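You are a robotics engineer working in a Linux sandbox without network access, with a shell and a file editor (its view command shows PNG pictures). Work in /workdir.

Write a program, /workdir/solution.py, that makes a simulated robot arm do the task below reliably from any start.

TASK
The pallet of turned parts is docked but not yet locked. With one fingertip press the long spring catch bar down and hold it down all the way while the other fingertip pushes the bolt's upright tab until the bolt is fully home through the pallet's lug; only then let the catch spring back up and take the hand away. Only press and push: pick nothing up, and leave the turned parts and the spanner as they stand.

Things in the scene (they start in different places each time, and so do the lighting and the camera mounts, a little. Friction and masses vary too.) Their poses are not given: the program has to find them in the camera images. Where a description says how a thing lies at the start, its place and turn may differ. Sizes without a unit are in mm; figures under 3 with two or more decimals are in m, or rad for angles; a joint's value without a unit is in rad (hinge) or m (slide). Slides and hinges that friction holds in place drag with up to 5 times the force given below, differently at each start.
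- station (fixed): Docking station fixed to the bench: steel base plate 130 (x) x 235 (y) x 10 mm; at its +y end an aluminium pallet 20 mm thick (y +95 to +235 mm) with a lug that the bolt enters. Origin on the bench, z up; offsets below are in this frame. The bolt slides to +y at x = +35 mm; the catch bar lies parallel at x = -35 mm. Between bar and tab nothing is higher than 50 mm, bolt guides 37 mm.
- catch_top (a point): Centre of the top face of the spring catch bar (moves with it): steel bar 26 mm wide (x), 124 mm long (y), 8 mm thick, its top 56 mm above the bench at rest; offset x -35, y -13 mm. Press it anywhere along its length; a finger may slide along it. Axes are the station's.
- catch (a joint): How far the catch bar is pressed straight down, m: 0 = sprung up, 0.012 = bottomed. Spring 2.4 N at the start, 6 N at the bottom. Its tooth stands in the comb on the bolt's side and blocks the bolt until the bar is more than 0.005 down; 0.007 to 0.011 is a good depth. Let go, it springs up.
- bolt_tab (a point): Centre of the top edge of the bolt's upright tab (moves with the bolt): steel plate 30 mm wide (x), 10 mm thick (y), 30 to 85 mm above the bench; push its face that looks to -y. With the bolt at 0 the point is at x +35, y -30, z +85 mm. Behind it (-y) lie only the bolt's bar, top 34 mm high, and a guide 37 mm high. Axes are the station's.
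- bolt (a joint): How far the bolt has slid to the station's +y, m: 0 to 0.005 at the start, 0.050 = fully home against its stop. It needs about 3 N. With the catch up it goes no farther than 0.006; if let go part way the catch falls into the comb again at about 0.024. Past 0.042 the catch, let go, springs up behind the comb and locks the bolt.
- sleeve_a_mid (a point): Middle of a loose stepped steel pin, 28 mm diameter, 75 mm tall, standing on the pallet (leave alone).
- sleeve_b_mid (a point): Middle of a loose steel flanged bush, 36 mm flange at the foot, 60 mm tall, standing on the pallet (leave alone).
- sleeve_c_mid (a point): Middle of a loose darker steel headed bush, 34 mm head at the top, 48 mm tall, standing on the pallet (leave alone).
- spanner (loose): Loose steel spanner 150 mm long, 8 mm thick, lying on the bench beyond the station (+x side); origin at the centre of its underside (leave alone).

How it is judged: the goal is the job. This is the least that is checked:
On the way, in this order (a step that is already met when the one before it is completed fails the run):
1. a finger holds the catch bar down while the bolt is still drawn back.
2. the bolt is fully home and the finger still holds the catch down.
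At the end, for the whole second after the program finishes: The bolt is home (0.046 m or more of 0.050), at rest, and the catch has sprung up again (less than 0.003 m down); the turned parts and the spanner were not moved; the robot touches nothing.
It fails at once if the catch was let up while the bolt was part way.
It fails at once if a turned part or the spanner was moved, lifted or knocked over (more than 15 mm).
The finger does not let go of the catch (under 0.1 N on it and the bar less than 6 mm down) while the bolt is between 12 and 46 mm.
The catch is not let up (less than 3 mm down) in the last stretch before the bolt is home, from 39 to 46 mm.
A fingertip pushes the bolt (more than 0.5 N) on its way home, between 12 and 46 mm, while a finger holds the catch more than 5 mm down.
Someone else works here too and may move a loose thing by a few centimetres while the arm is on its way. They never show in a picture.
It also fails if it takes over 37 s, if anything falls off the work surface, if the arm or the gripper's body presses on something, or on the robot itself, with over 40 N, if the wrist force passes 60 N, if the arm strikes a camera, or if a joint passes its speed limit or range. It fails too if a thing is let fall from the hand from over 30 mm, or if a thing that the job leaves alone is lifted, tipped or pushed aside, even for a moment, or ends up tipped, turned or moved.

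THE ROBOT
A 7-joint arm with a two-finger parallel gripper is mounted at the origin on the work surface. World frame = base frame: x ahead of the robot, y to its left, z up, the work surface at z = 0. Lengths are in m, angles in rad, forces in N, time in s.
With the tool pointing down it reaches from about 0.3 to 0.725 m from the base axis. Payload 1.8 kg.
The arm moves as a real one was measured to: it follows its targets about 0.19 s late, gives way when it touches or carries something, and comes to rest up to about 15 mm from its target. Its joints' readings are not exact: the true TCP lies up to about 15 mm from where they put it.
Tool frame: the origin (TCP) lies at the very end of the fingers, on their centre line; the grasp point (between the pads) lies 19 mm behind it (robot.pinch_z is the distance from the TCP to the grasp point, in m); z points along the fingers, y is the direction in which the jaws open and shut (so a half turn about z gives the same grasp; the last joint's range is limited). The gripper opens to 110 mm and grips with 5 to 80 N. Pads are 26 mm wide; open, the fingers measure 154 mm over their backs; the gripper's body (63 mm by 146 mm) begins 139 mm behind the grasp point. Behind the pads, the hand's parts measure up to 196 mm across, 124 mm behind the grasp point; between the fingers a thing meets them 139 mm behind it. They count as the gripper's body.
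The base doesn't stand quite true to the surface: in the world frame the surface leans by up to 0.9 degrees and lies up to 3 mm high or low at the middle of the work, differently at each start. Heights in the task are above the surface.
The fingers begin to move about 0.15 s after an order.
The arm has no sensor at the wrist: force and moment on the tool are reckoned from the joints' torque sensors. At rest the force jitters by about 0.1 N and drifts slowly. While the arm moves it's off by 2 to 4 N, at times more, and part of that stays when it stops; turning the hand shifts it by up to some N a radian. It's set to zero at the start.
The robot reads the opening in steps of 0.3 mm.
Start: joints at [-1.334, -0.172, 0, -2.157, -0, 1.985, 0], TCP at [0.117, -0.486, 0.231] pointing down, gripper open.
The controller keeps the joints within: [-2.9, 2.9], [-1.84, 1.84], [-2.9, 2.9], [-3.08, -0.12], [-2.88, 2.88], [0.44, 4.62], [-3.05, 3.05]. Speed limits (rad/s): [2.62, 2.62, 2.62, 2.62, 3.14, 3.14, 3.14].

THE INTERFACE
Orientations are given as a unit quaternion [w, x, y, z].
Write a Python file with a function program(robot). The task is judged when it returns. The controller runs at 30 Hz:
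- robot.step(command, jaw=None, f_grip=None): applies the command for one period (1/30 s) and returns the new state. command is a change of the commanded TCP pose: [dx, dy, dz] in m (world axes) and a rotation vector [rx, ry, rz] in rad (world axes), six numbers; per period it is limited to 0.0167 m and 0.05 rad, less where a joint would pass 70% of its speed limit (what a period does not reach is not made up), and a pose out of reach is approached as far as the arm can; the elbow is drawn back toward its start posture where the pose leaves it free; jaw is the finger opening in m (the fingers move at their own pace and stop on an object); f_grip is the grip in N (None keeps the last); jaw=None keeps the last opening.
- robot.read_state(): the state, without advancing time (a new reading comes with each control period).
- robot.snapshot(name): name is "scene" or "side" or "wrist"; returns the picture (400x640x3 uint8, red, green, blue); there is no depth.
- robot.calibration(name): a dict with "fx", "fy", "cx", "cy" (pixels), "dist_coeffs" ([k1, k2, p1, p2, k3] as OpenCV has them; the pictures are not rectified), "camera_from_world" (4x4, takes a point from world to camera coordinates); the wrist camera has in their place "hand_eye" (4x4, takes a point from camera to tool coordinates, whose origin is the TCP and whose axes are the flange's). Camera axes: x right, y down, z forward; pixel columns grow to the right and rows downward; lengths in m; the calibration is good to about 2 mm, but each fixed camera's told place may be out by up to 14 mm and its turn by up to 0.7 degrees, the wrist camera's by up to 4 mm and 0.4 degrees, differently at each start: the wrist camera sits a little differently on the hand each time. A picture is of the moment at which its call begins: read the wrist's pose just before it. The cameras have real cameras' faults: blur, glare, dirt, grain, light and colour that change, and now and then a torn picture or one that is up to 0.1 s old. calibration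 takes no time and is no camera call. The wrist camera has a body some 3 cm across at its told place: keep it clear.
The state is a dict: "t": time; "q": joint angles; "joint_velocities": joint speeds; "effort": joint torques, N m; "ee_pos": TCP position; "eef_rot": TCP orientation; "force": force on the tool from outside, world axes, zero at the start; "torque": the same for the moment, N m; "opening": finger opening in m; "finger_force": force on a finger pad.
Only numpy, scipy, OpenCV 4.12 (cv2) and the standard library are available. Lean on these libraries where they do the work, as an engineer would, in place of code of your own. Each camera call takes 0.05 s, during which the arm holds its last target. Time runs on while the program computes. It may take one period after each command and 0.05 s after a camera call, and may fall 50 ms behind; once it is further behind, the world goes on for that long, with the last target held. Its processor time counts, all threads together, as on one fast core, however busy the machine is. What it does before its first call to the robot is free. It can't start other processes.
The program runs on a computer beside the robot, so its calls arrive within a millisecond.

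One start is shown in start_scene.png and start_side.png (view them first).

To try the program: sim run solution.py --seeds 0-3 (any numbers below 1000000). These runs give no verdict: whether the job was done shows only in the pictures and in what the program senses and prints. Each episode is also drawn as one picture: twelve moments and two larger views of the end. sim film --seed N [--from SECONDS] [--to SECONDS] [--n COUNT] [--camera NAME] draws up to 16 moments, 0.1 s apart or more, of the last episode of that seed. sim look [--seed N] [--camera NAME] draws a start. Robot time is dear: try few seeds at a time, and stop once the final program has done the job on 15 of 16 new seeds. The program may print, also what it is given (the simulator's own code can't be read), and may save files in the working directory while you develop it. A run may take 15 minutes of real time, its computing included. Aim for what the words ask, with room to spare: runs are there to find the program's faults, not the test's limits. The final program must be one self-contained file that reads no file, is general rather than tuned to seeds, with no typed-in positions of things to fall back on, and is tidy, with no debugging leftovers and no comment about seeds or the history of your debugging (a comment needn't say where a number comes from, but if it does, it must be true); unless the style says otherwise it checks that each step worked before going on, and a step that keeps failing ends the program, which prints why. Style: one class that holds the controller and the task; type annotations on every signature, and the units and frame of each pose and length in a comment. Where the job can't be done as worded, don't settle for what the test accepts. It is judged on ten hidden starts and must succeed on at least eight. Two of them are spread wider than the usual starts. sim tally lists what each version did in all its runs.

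View /workdir/start_scene.png

View /workdir/start_side.png

```bash
cd /workdir; ls -la; sim --help; sim run --help; sim look --help; sim film --help; nproc; python3 -c "import cv2,scipy,numpy;print(cv2.__version__,scipy.__version__,numpy.__version__)"
```

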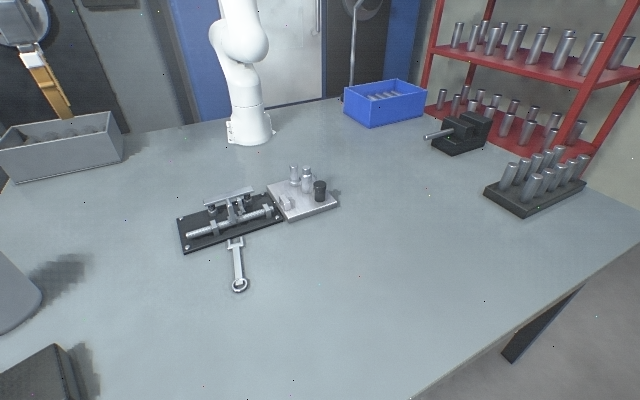

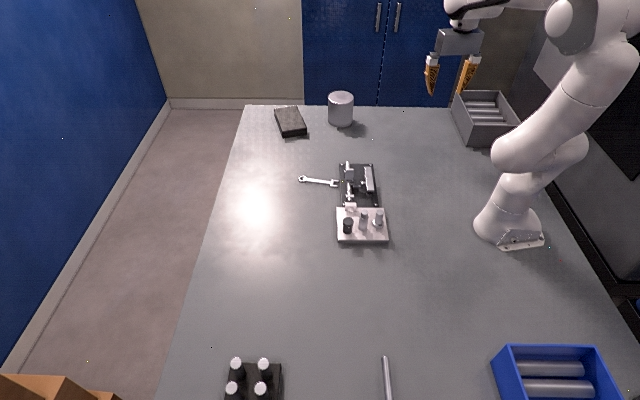

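```text
total 700
drwxr-xr-x  3 agent agent   4096 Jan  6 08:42 .
drwxr-xr-x 23 root  root    4096 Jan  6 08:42 ..
drwxr-xr-x  2 agent agent   4096 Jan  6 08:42 pics
-rw-r--r--  1 agent agent 338123 Jan  1  1970 start_scene.png
-rw-r--r--  1 agent agent 363327 Jan  1  1970 start_side.png
usage: sim [-h] {run,look,film,tally} ...

positional arguments:
  {run,look,film,tally}

options:
  -h, --help            show this help message and exit
usage: sim run [-h] [--seeds SEEDS] [--film] program

positional arguments:
  program

options:
  -h, --help     show this help message and exit
  --seeds SEEDS
  --film
usage: sim look [-h] [--seed SEED] [--camera CAMERA]

options:
  -h, --help       show this help message and exit
  --seed SEED
  --camera CAMERA
usage: sim film [-h] [--seed SEED] [--from START] [--to STOP] [--n N]
                [--camera CAMERA]

options:
  -h, --help       show this help message and exit
  --seed SEED
  --from START
  --to STOP
  --n N
  --camera CAMERA
4
4.12.0 1.16.1 2.3.5
```

```bash
cd /workdir; for s in 1 2 3 4 5 6; do sim look --seed $s; done; sim look --seed 1 --camera wrist; ls -la pics . ; sim tally
```

```text
picture: /workdir/pics/look_1.png
picture: /workdir/pics/look_2.png
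picture: /workdir/pics/look_3.png
picture: /workdir/pics/look_4.png
picture: /workdir/pics/look_5.png
picture: /workdir/pics/look_6.png
picture: /workdir/pics/look_7.png
.:
total 700
drwxr-xr-x  3 agent agent   4096 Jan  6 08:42 .
drwxr-xr-x 23 root  root    4096 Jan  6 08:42 ..
drwxr-xr-x  2 agent agent   4096 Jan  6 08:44 pics
-rw-r--r--  1 agent agent 338123 Jan  1  1970 start_scene.png
-rw-r--r--  1 agent agent 363327 Jan  1  1970 start_side.png

pics:
total 2356
drwxr-xr-x 2 agent agent   4096 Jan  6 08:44 .
drwxr-xr-x 3 agent agent   4096 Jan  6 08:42 ..
-rw-r--r-- 1 agent agent 280277 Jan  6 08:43 look_1.png
-rw-r--r-- 1 agent agent 236009 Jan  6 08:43 look_2.png
-rw-r--r-- 1 agent agent 250372 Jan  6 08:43 look_3.png
-rw-r--r-- 1 agent agent 260397 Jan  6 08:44 look_4.png
-rw-r--r-- 1 agent agent 534556 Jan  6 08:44 look_5.png
-rw-r--r-- 1 agent agent 432724 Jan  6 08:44 look_6.png
-rw-r--r-- 1 agent agent 393628 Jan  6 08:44 look_7.png
no runs yet
```

```bash
cd /workdir; python3 -c "
import cv2,numpy as np
ims=[cv2.imread(f'pics/look_{i}.png') for i in range(1,8)]
print([i.shape for i in ims])
cv2.imwrite('m.png',np.vstack([np.hstack(ims[0:2]),np.hstack(ims[2:4]),np.hstack(ims[4:6])]))
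a=cv2.imread('start_scene.png')[140:310,150:370];b=cv2.imread('start_side.png')[120:290,250:470]
cv2.imwrite('z.png',cv2.resize(np.hstack([a,b]),None,fx=4,fy=4,interpolation=cv2.INTER_CUBIC))
"
```

View /workdir/m.png

View /workdir/z.png

View /workdir/pics/look_7.png

```text
[(400, 640, 3), (400, 640, 3), (400, 640, 3), (400, 640, 3), (400, 640, 3), (400, 640, 3), (400, 640, 3)]
```

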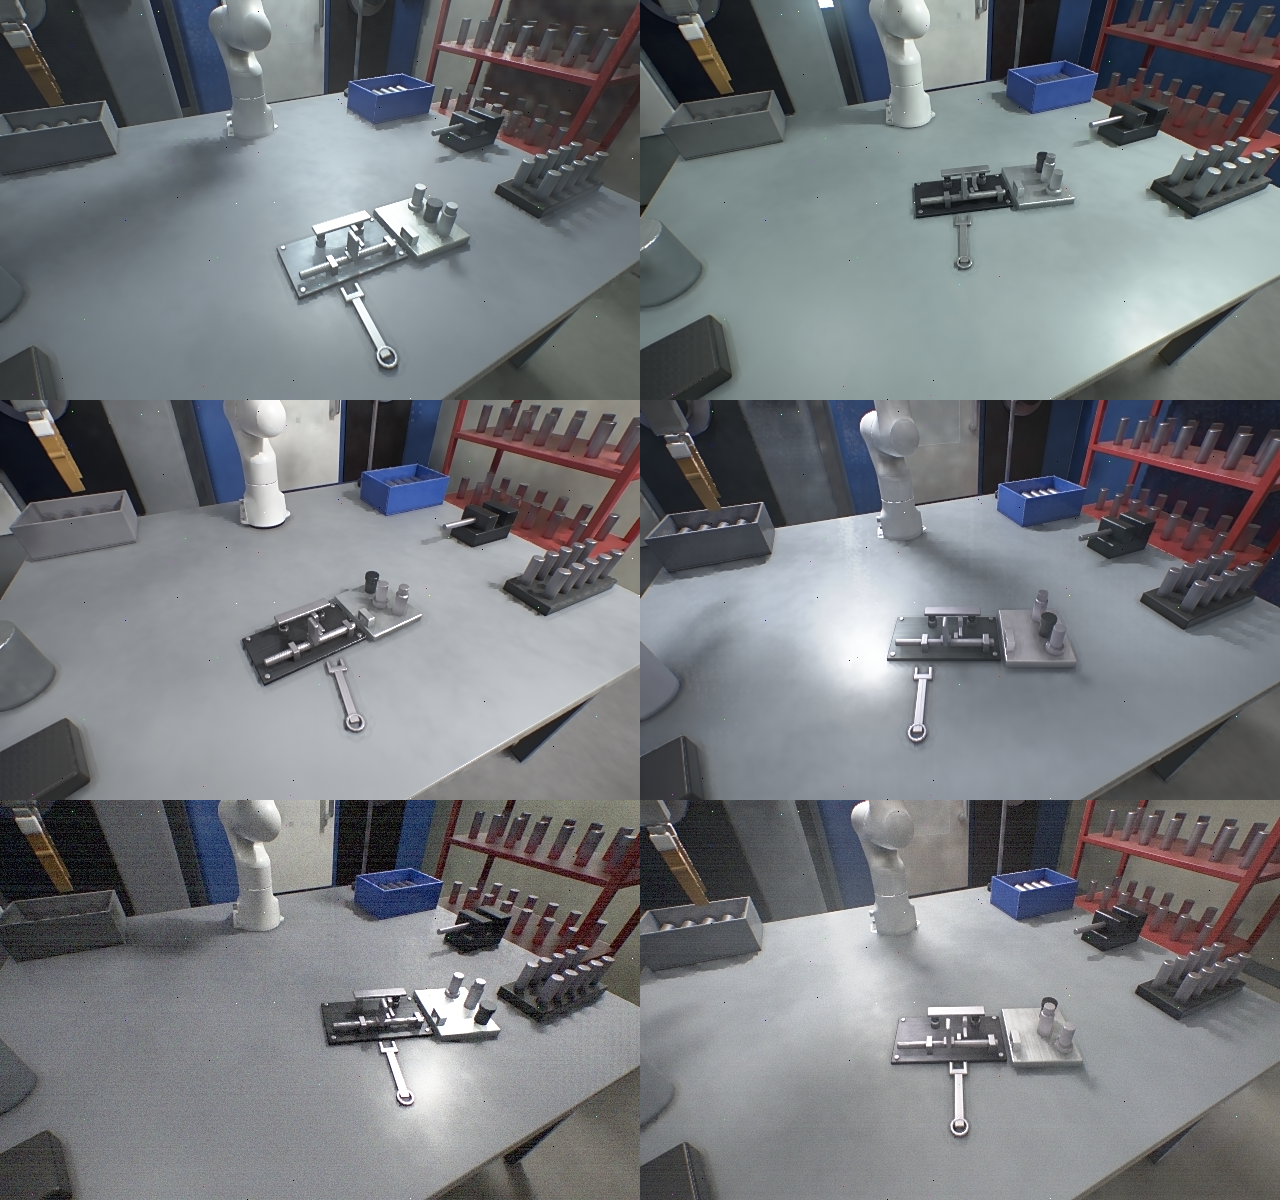

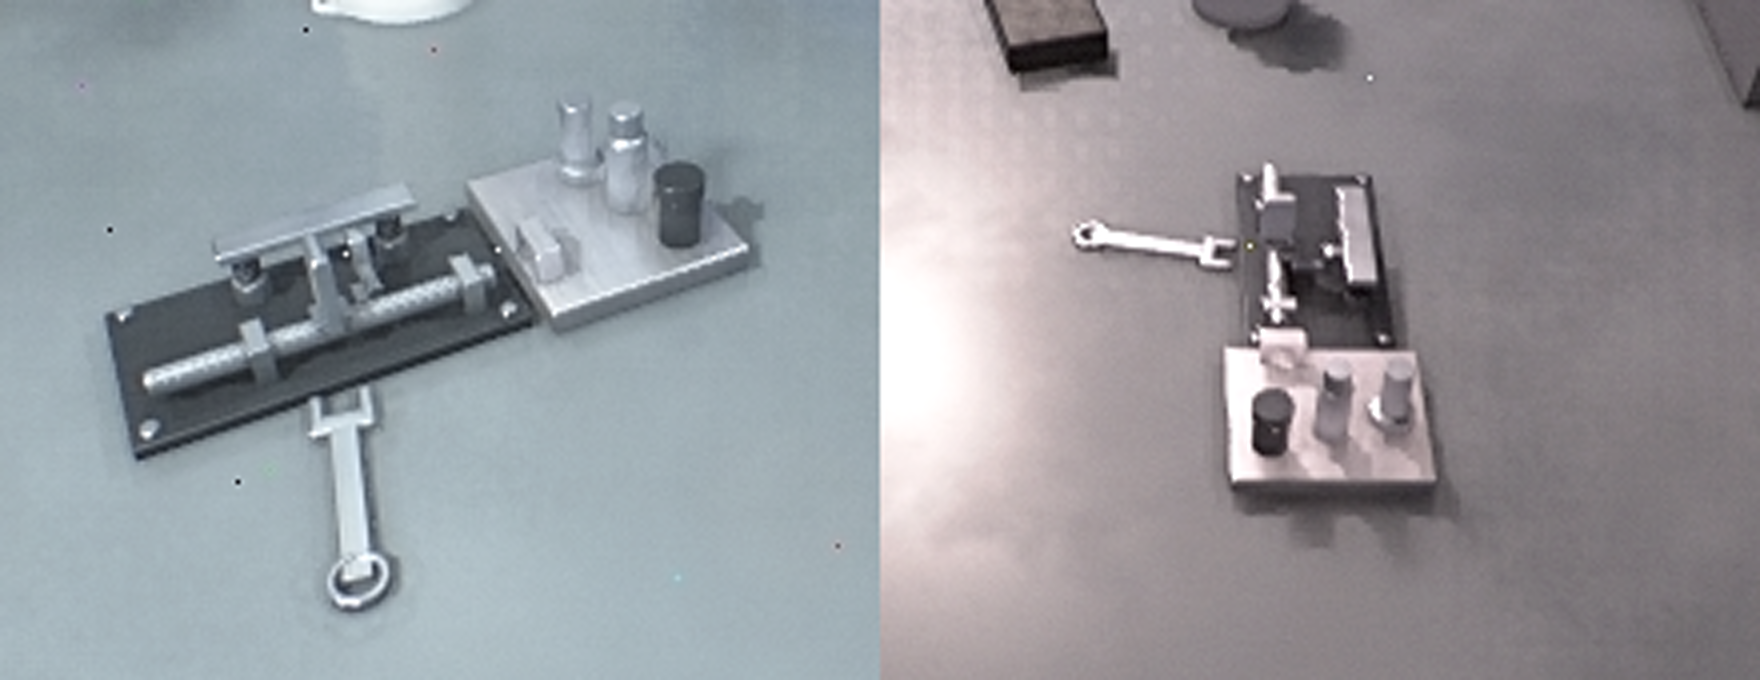

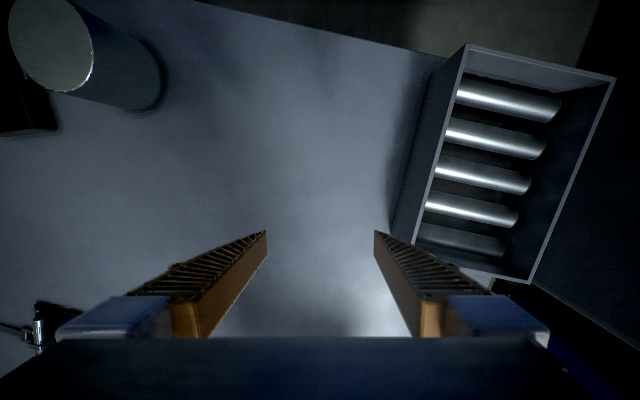

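```bash
cd /workdir; mkdir -p data; cat > probe.py <<'E'
import numpy as np, cv2, pickle, time, os
from scipy.spatial.transform import Rotation as R
def rot(s): 
    q=s['eef_rot']; return R.from_quat([q[1],q[2],q[3],q[0]])
def program(robot):
    np.set_printoptions(precision=4,suppress=True,linewidth=150)
    D={'cal':{n:robot.calibration(n) for n in('scene','side','wrist')},'shots':[],'log':[]}
    s=robot.read_state(); print(s); print(D['cal']); print(robot.pinch_z, rot(s).as_matrix())
    def snap(n):
        s=robot.read_state(); D['shots'].append((n,s,robot.snapshot(n)))
    for n in('scene','side','wrist'): snap(n)
    cp=np.array(s['ee_pos']); cr=rot(s)
    def go(p,r,T,jaw=None,w=20):
        nonlocal cp,cr
        N=int(T*30); dp=np.array(p)-cp; dr=(r*cr.inv()).as_rotvec(); a0=0
        for i in range(1,N+1+w):
            u=min(1,i/N); a=u*u*(3-2*u)
            st=robot.step(np.r_[dp,dr]*(a-a0),jaw=jaw); 
            D['log'].append((st,cp+dp*a)); a0=a
        cp=np.array(p); cr=r
        print(st['t'],'err',np.array(st['ee_pos'])-cp,(rot(st)*r.inv()).as_rotvec(),'F',np.array(st['force']),'q',np.array(st['q']))
    r0=rot(s)
    yaw0=np.arctan2(*r0.as_matrix()[[1,0],0]); print('yaw0',yaw0)
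    def ry(y): return R.from_euler('z',y)*R.from_euler('x',np.pi)
    go([0.5,-0.08,0.28],ry(-np.pi/2),3,0.066); snap('wrist');snap('scene');snap('side')
    go([0.5,0.0,0.2],ry(-np.pi/2),1.2); snap('wrist');snap('scene');snap('side')
    go([0.5,-0.05,0.14],ry(-np.pi/2),1.2); snap('wrist');snap('scene');snap('side')
    k=len(os.listdir('data')); pickle.dump(D,open(f'data/p{k}.pkl','wb'))
E
sim run probe.py --seeds 2; ls data
```

```text
seed 2: ran (9.3 s)
  peaks (forces smoothed over 0.04 s; joint_speed as a share of its limit): {'wrist_N': 0.79, 'joint_speed': 0.21}
  printed:
    {'t': 0.0, 'q': array([-1.334 , -0.1728,  0.001 , -2.1559, -0.    ,  1.9853,  0.    ]), 'joint_velocities': array([ 0.0006,  0.0002,  0.0001, -0.0001,  0.0007, -0.    , -0.0008]), 'effort': array([ -0.2514, -26.46  ,  -0.4501,  24.8655,   0.7439,   2.5434,  -0.0095]), 'ee_pos': array([ 0.1179, -0.4865,  0.2321]), 'eef_rot': array([ 0.0008,  0.786 , -0.6182,  0.0009]), 'force': array([0., 0., 0.]), 'torque': array([ 0.0005,  0.0028, -0.0015]), 'finger_force': 0.0, 'opening': 0.110526}
    {'scene': {'fx': 290.55555555555554, 'fy': 290.55555555555554, 'cx': 319.77777777777777, 'cy': 199.77777777777777, 'dist_coeffs': array([0., 0., 0., 0., 0.]), 'camera_from_world': array([[ 0.3842,  0.9232, -0.0014, -0.188 ],
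           [ 0.5934, -0.2481, -0.7657, -0.3012],
           [-0.7073,  0.2934, -0.6432,  1.0806],
           [ 0.    ,  0.    ,  0.    ,  1.    ]])}, 'side': {'fx': 360.09444444444443, 'fy': 359.6388888888889, 'cx': 323.3777777777778, 'cy': 199.73888888888888, 'dist_coeffs': array([-0.0562,  0.0644,  0.0006,  0.0008, -0.0208]), 'camera_from_world': array([[-0.9983, -0.0588, -0.0056,  0.599 ],
           [-0.0382,  0.7166, -0.6964,  0.0972],
           [ 0.045 , -0.695 , -0.7176,  1.183 ],
           [ 0.    ,  0.    ,  0.    ,  1.    ]])}, 'wrist': {'fx': 224.26666666666665, 'fy': 240.0, 'cx': 330.8333333333333, 'cy': 217.5666666666667, 'dist_coeffs': array([0., 0., 0., 0., 0.]), 'hand_eye': array([[-0.0006, -0.9766, -0.2152,  0.0715],
           [ 1.    , -0.0006, -0.0002,  0.0083],
           [ 0.0001, -0.2152,  0.9766, -0.2229],
           [ 0.    ,  0.    ,  0.    ,  1.    ]])}}
    0.0189 [[ 0.2356 -0.9719  0.0004]
     [-0.9719 -0.2356 -0.0023]
     [ 0.0023  0.0002 -1.    ]]
    yaw0 -1.333011045511725
    3.8167 err [ 0.0027  0.0011 -0.0016] [ 0.0059 -0.0226  0.009 ] F [ 1.3458 -2.6345  2.0688] q [-0.5942 -0.2047  0.3983 -2.056   0.094   1.8867  1.3308]
    5.8333 err [-0.0028  0.0026  0.0036] [0.0164 0.0117 0.0081] F [-1.2826 -1.3262  1.6238] q [-0.2929 -0.1545  0.2767 -2.2007  0.0652  2.0391  1.5133]
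    7.85 err [-0.0018  0.0038  0.0026] [ 0.0138  0.0127 -0.0153] F [-2.3275 -0.4554  0.0505] q [-0.2166 -0.0728  0.1157 -2.2801  0.0257  2.1937  1.4697]
seed 2 drawn, picture: /workdir/pics/film_1_2.png
1 run
p0.pkl
```

```bash
cd /workdir; python3 -c "
import cv2,numpy as np,pickle
D=pickle.load(open('data/p0.pkl','rb'))
ims=[x[2][...,::-1] for x in D['shots']]
cv2.imwrite('m.png',np.vstack([np.hstack(ims[i:i+3]) for i in (3,6,9)]))
cv2.imwrite('z.png',cv2.resize(ims[9],None,fx=2.5,fy=2.5,interpolation=cv2.INTER_CUBIC))
"
```

View /workdir/m.png

View /workdir/z.png

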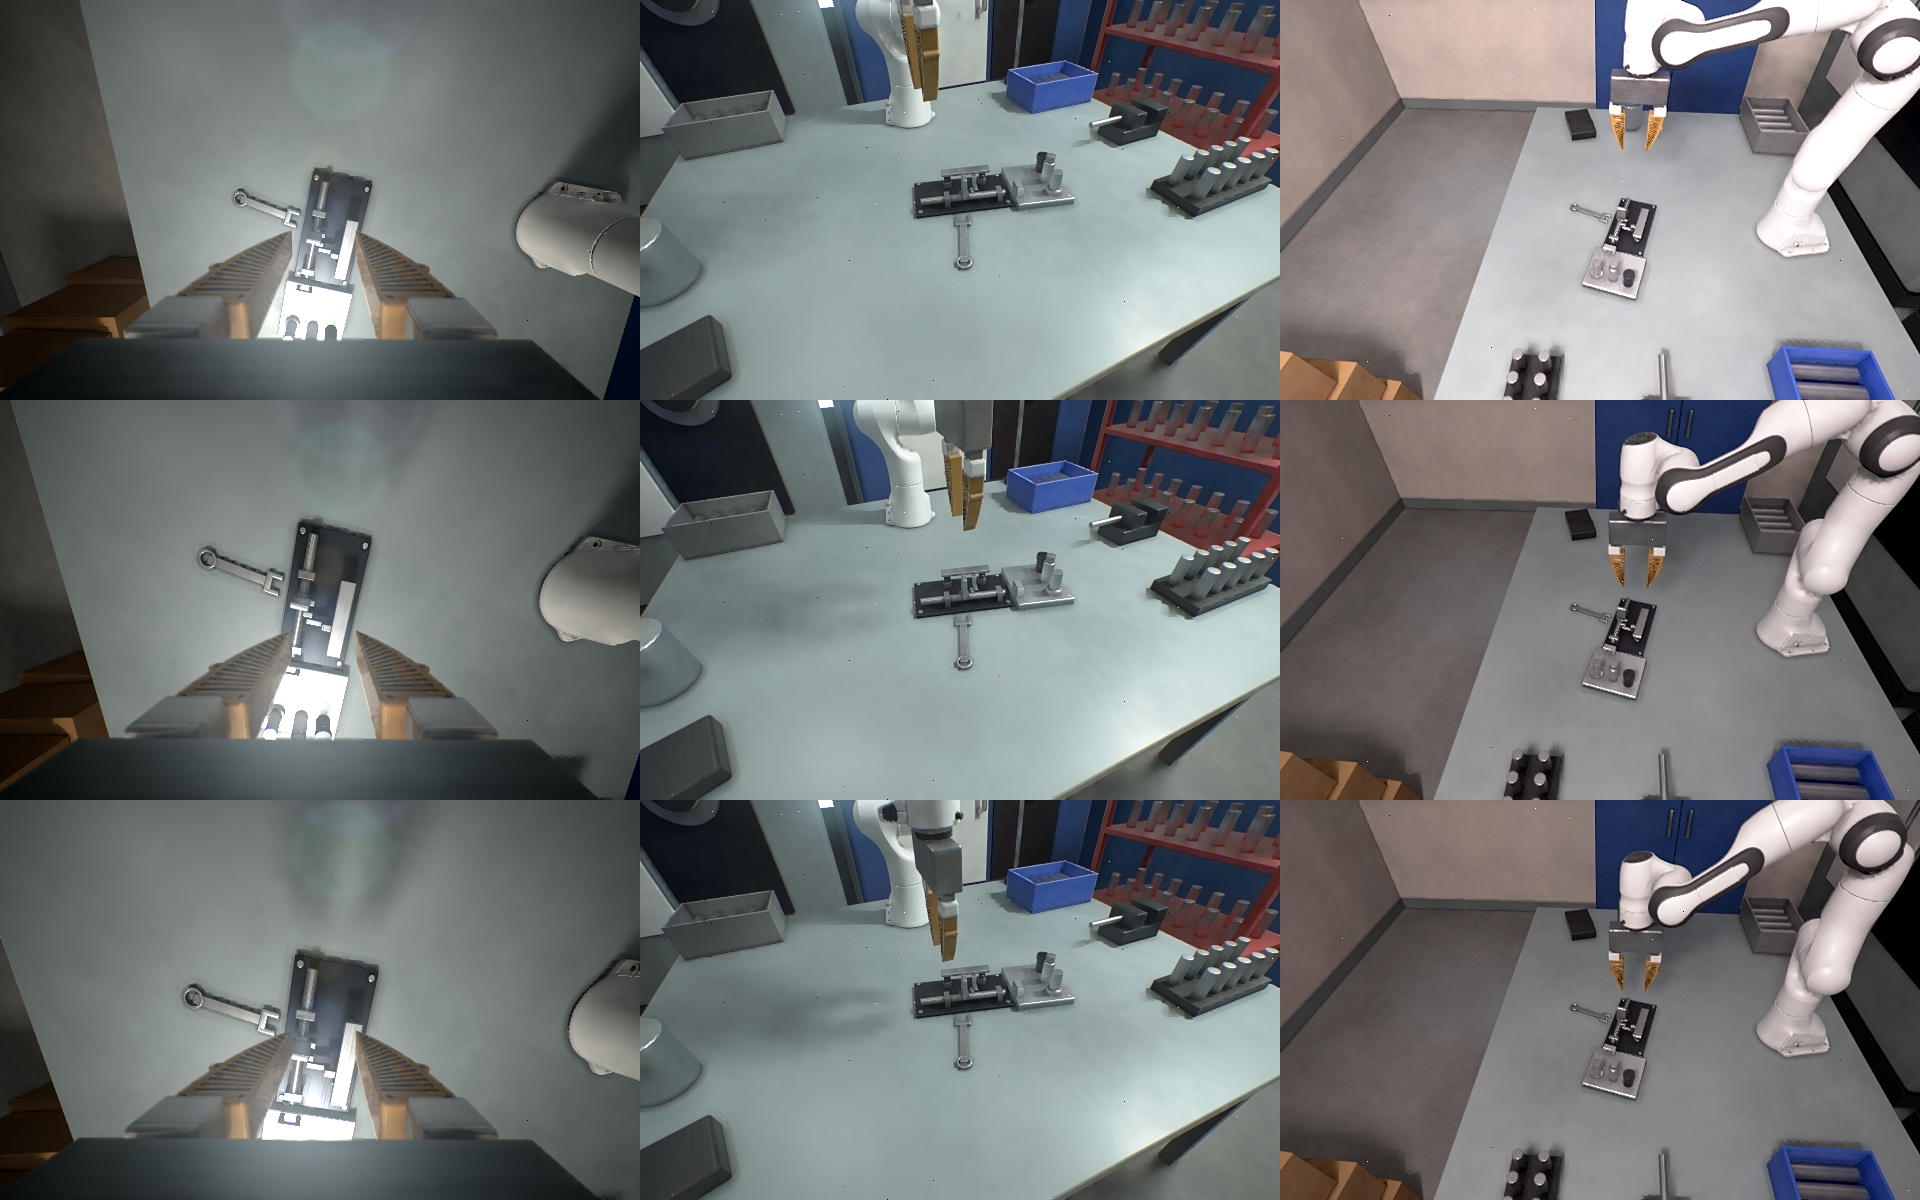

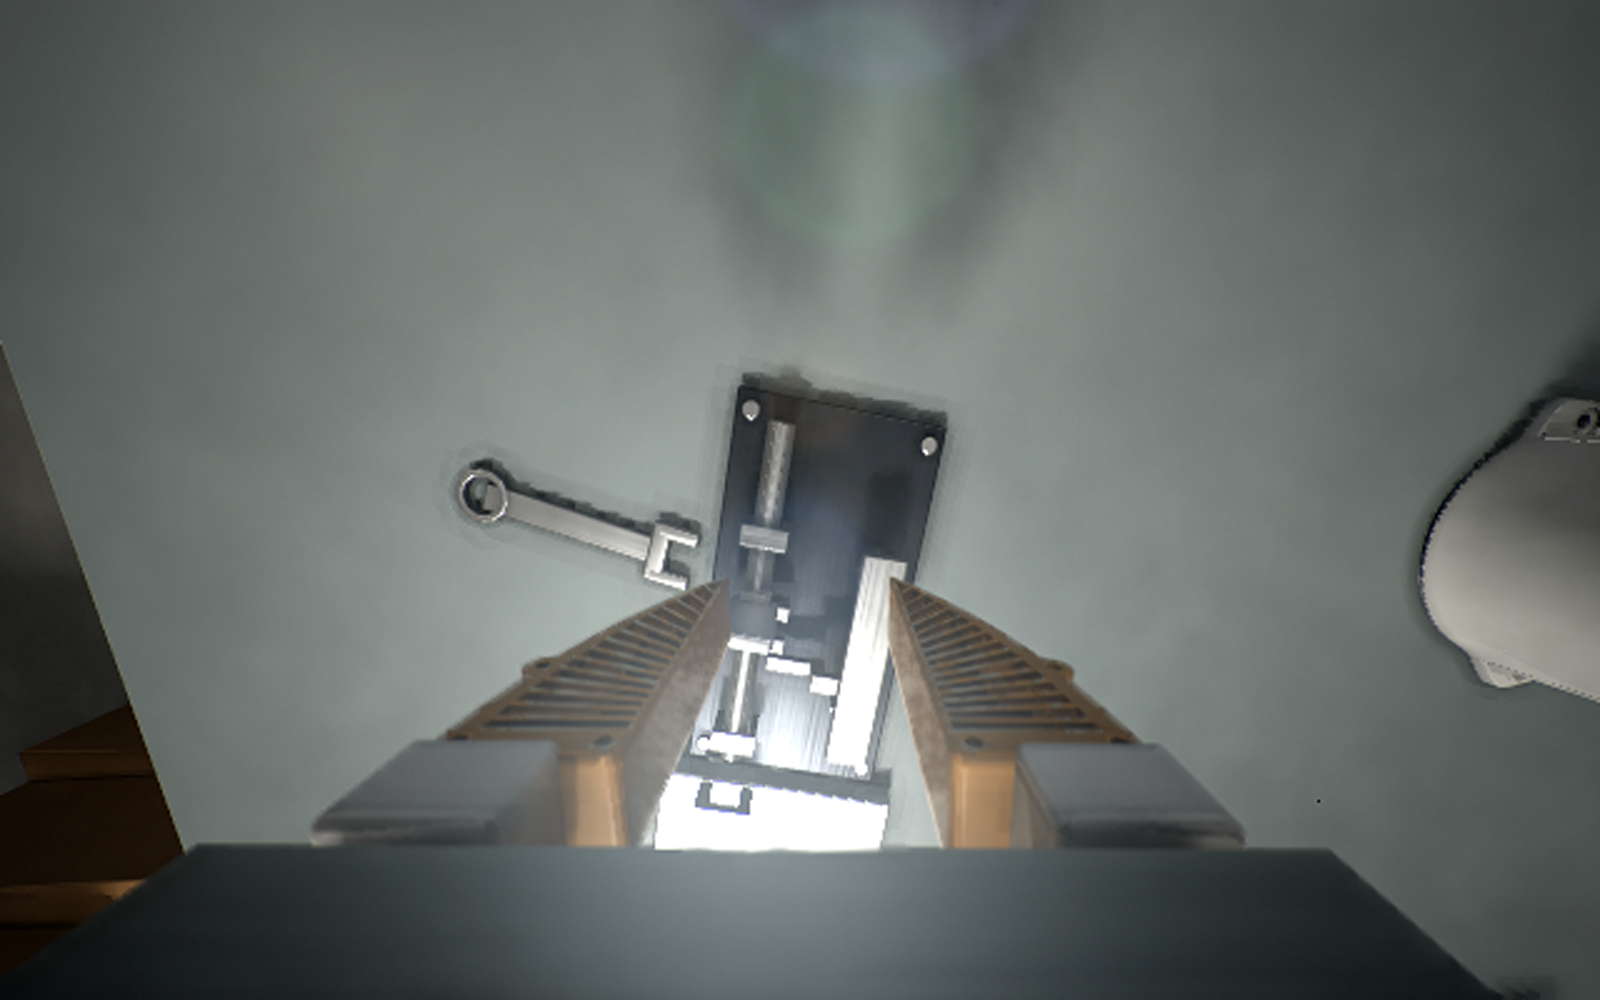

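```bash
cd /workdir; cat > util.py <<'E'
import numpy as np, cv2, pickle
from scipy.spatial.transform import Rotation as R
np.set_printoptions(precision=4,suppress=True,linewidth=150)
def tool(s):
    q=s['eef_rot']; T=np.eye(4); T[:3,:3]=R.from_quat([q[1],q[2],q[3],q[0]]).as_matrix(); T[:3,3]=s['ee_pos']; return T
def cfw(cal,n,s):
    return np.linalg.inv(tool(s)@cal[n]['hand_eye']) if n=='wrist' else cal[n]['camera_from_world']
def K(c): return np.array([[c['fx'],0,c['cx']],[0,c['fy'],c['cy']],[0,0,1]])
def proj(c,T,P):
    return cv2.projectPoints(np.asarray(P,float).reshape(-1,3),cv2.Rodrigues(T[:3,:3])[0],T[:3,3].copy(),K(c),c['dist_coeffs'])[0][:,0]
def ortho(c,T,im,z,xr=(-.1,.1),yr=(-.17,.26),res=.0004,grid=True):
    xs=np.arange(*xr,res); ys=np.arange(*yr,res)[::-1]; X,Y=np.meshgrid(xs,ys)
    uv=proj(c,T,np.c_[X.ravel(),Y.ravel(),np.full(X.size,z)]).reshape(*X.shape,2).astype('f4')
    o=cv2.remap(np.ascontiguousarray(im[...,::-1]),uv,None,cv2.INTER_CUBIC)
    if grid:
        for x in np.arange(-.1,.1,.02):
            for y in np.arange(-.16,.26,.02):
                cv2.circle(o,(int(round((x-xr[0])/res)),int(round((ys[0]-y)/res))),3 if abs(x)+abs(y)<1e-6 else 1,(0,0,255),-1)
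    return o
def pose(x,y,yaw,z=0):
    T=np.eye(4); T[:3,:3]=R.from_euler('z',yaw).as_matrix(); T[:3,3]=x,y,z; return T
E
cat > t1.py <<'E'
from util import *
D=pickle.load(open('data/p0.pkl','rb')); cal=D['cal']
n,s,im=D['shots'][9]; T=cfw(cal,n,s); Ti=np.linalg.inv(T)
def back(u,v,z):
    d=Ti[:3,:3]@np.linalg.inv(K(cal[n]))@[(u+.5)/2.5-.5,(v+.5)/2.5-.5,1]; return Ti[:3,3]+d*(z-Ti[2,3])/d[2]
a,b=back(739,386,.01),back(947,424,.01); print(a,b,np.linalg.norm(a-b))
for p,z in(((865,557),.056),((907,563),.056),((828,760),.056),((866,767),.056),((872,778),.01)): print(back(*p,z))
yaw=np.arctan2(*(a-b)[[1,0]]); m=(a+b)/2; S=pose(m[0],m[1],yaw)@pose(0,.14,0); print(S,yaw)
o=[ortho(cal[n],cfw(cal,n,s)@S,im,z) for (n,s,im),z in [(D['shots'][6],.01),(D['shots'][6],.056),(D['shots'][9],.01),(D['shots'][9],.037)]]
cv2.imwrite('z.png',np.hstack(o))
E
python3 t1.py
```

View /workdir/z.png

```text
[ 0.5412 -0.1313  0.01  ] [ 0.4132 -0.108   0.01  ] 0.13011116594013636
[ 0.4678 -0.041   0.056 ]
[ 0.4438 -0.0373  0.056 ]
[0.4908 0.0794 0.056 ]
[0.4673 0.0845 0.056 ]
[0.4594 0.1235 0.01  ]
[[ 0.9838  0.1794  0.      0.5023]
 [-0.1794  0.9838  0.      0.0181]
 [ 0.      0.      1.      0.    ]
 [ 0.      0.      0.      1.    ]] -0.18035371653673013
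```

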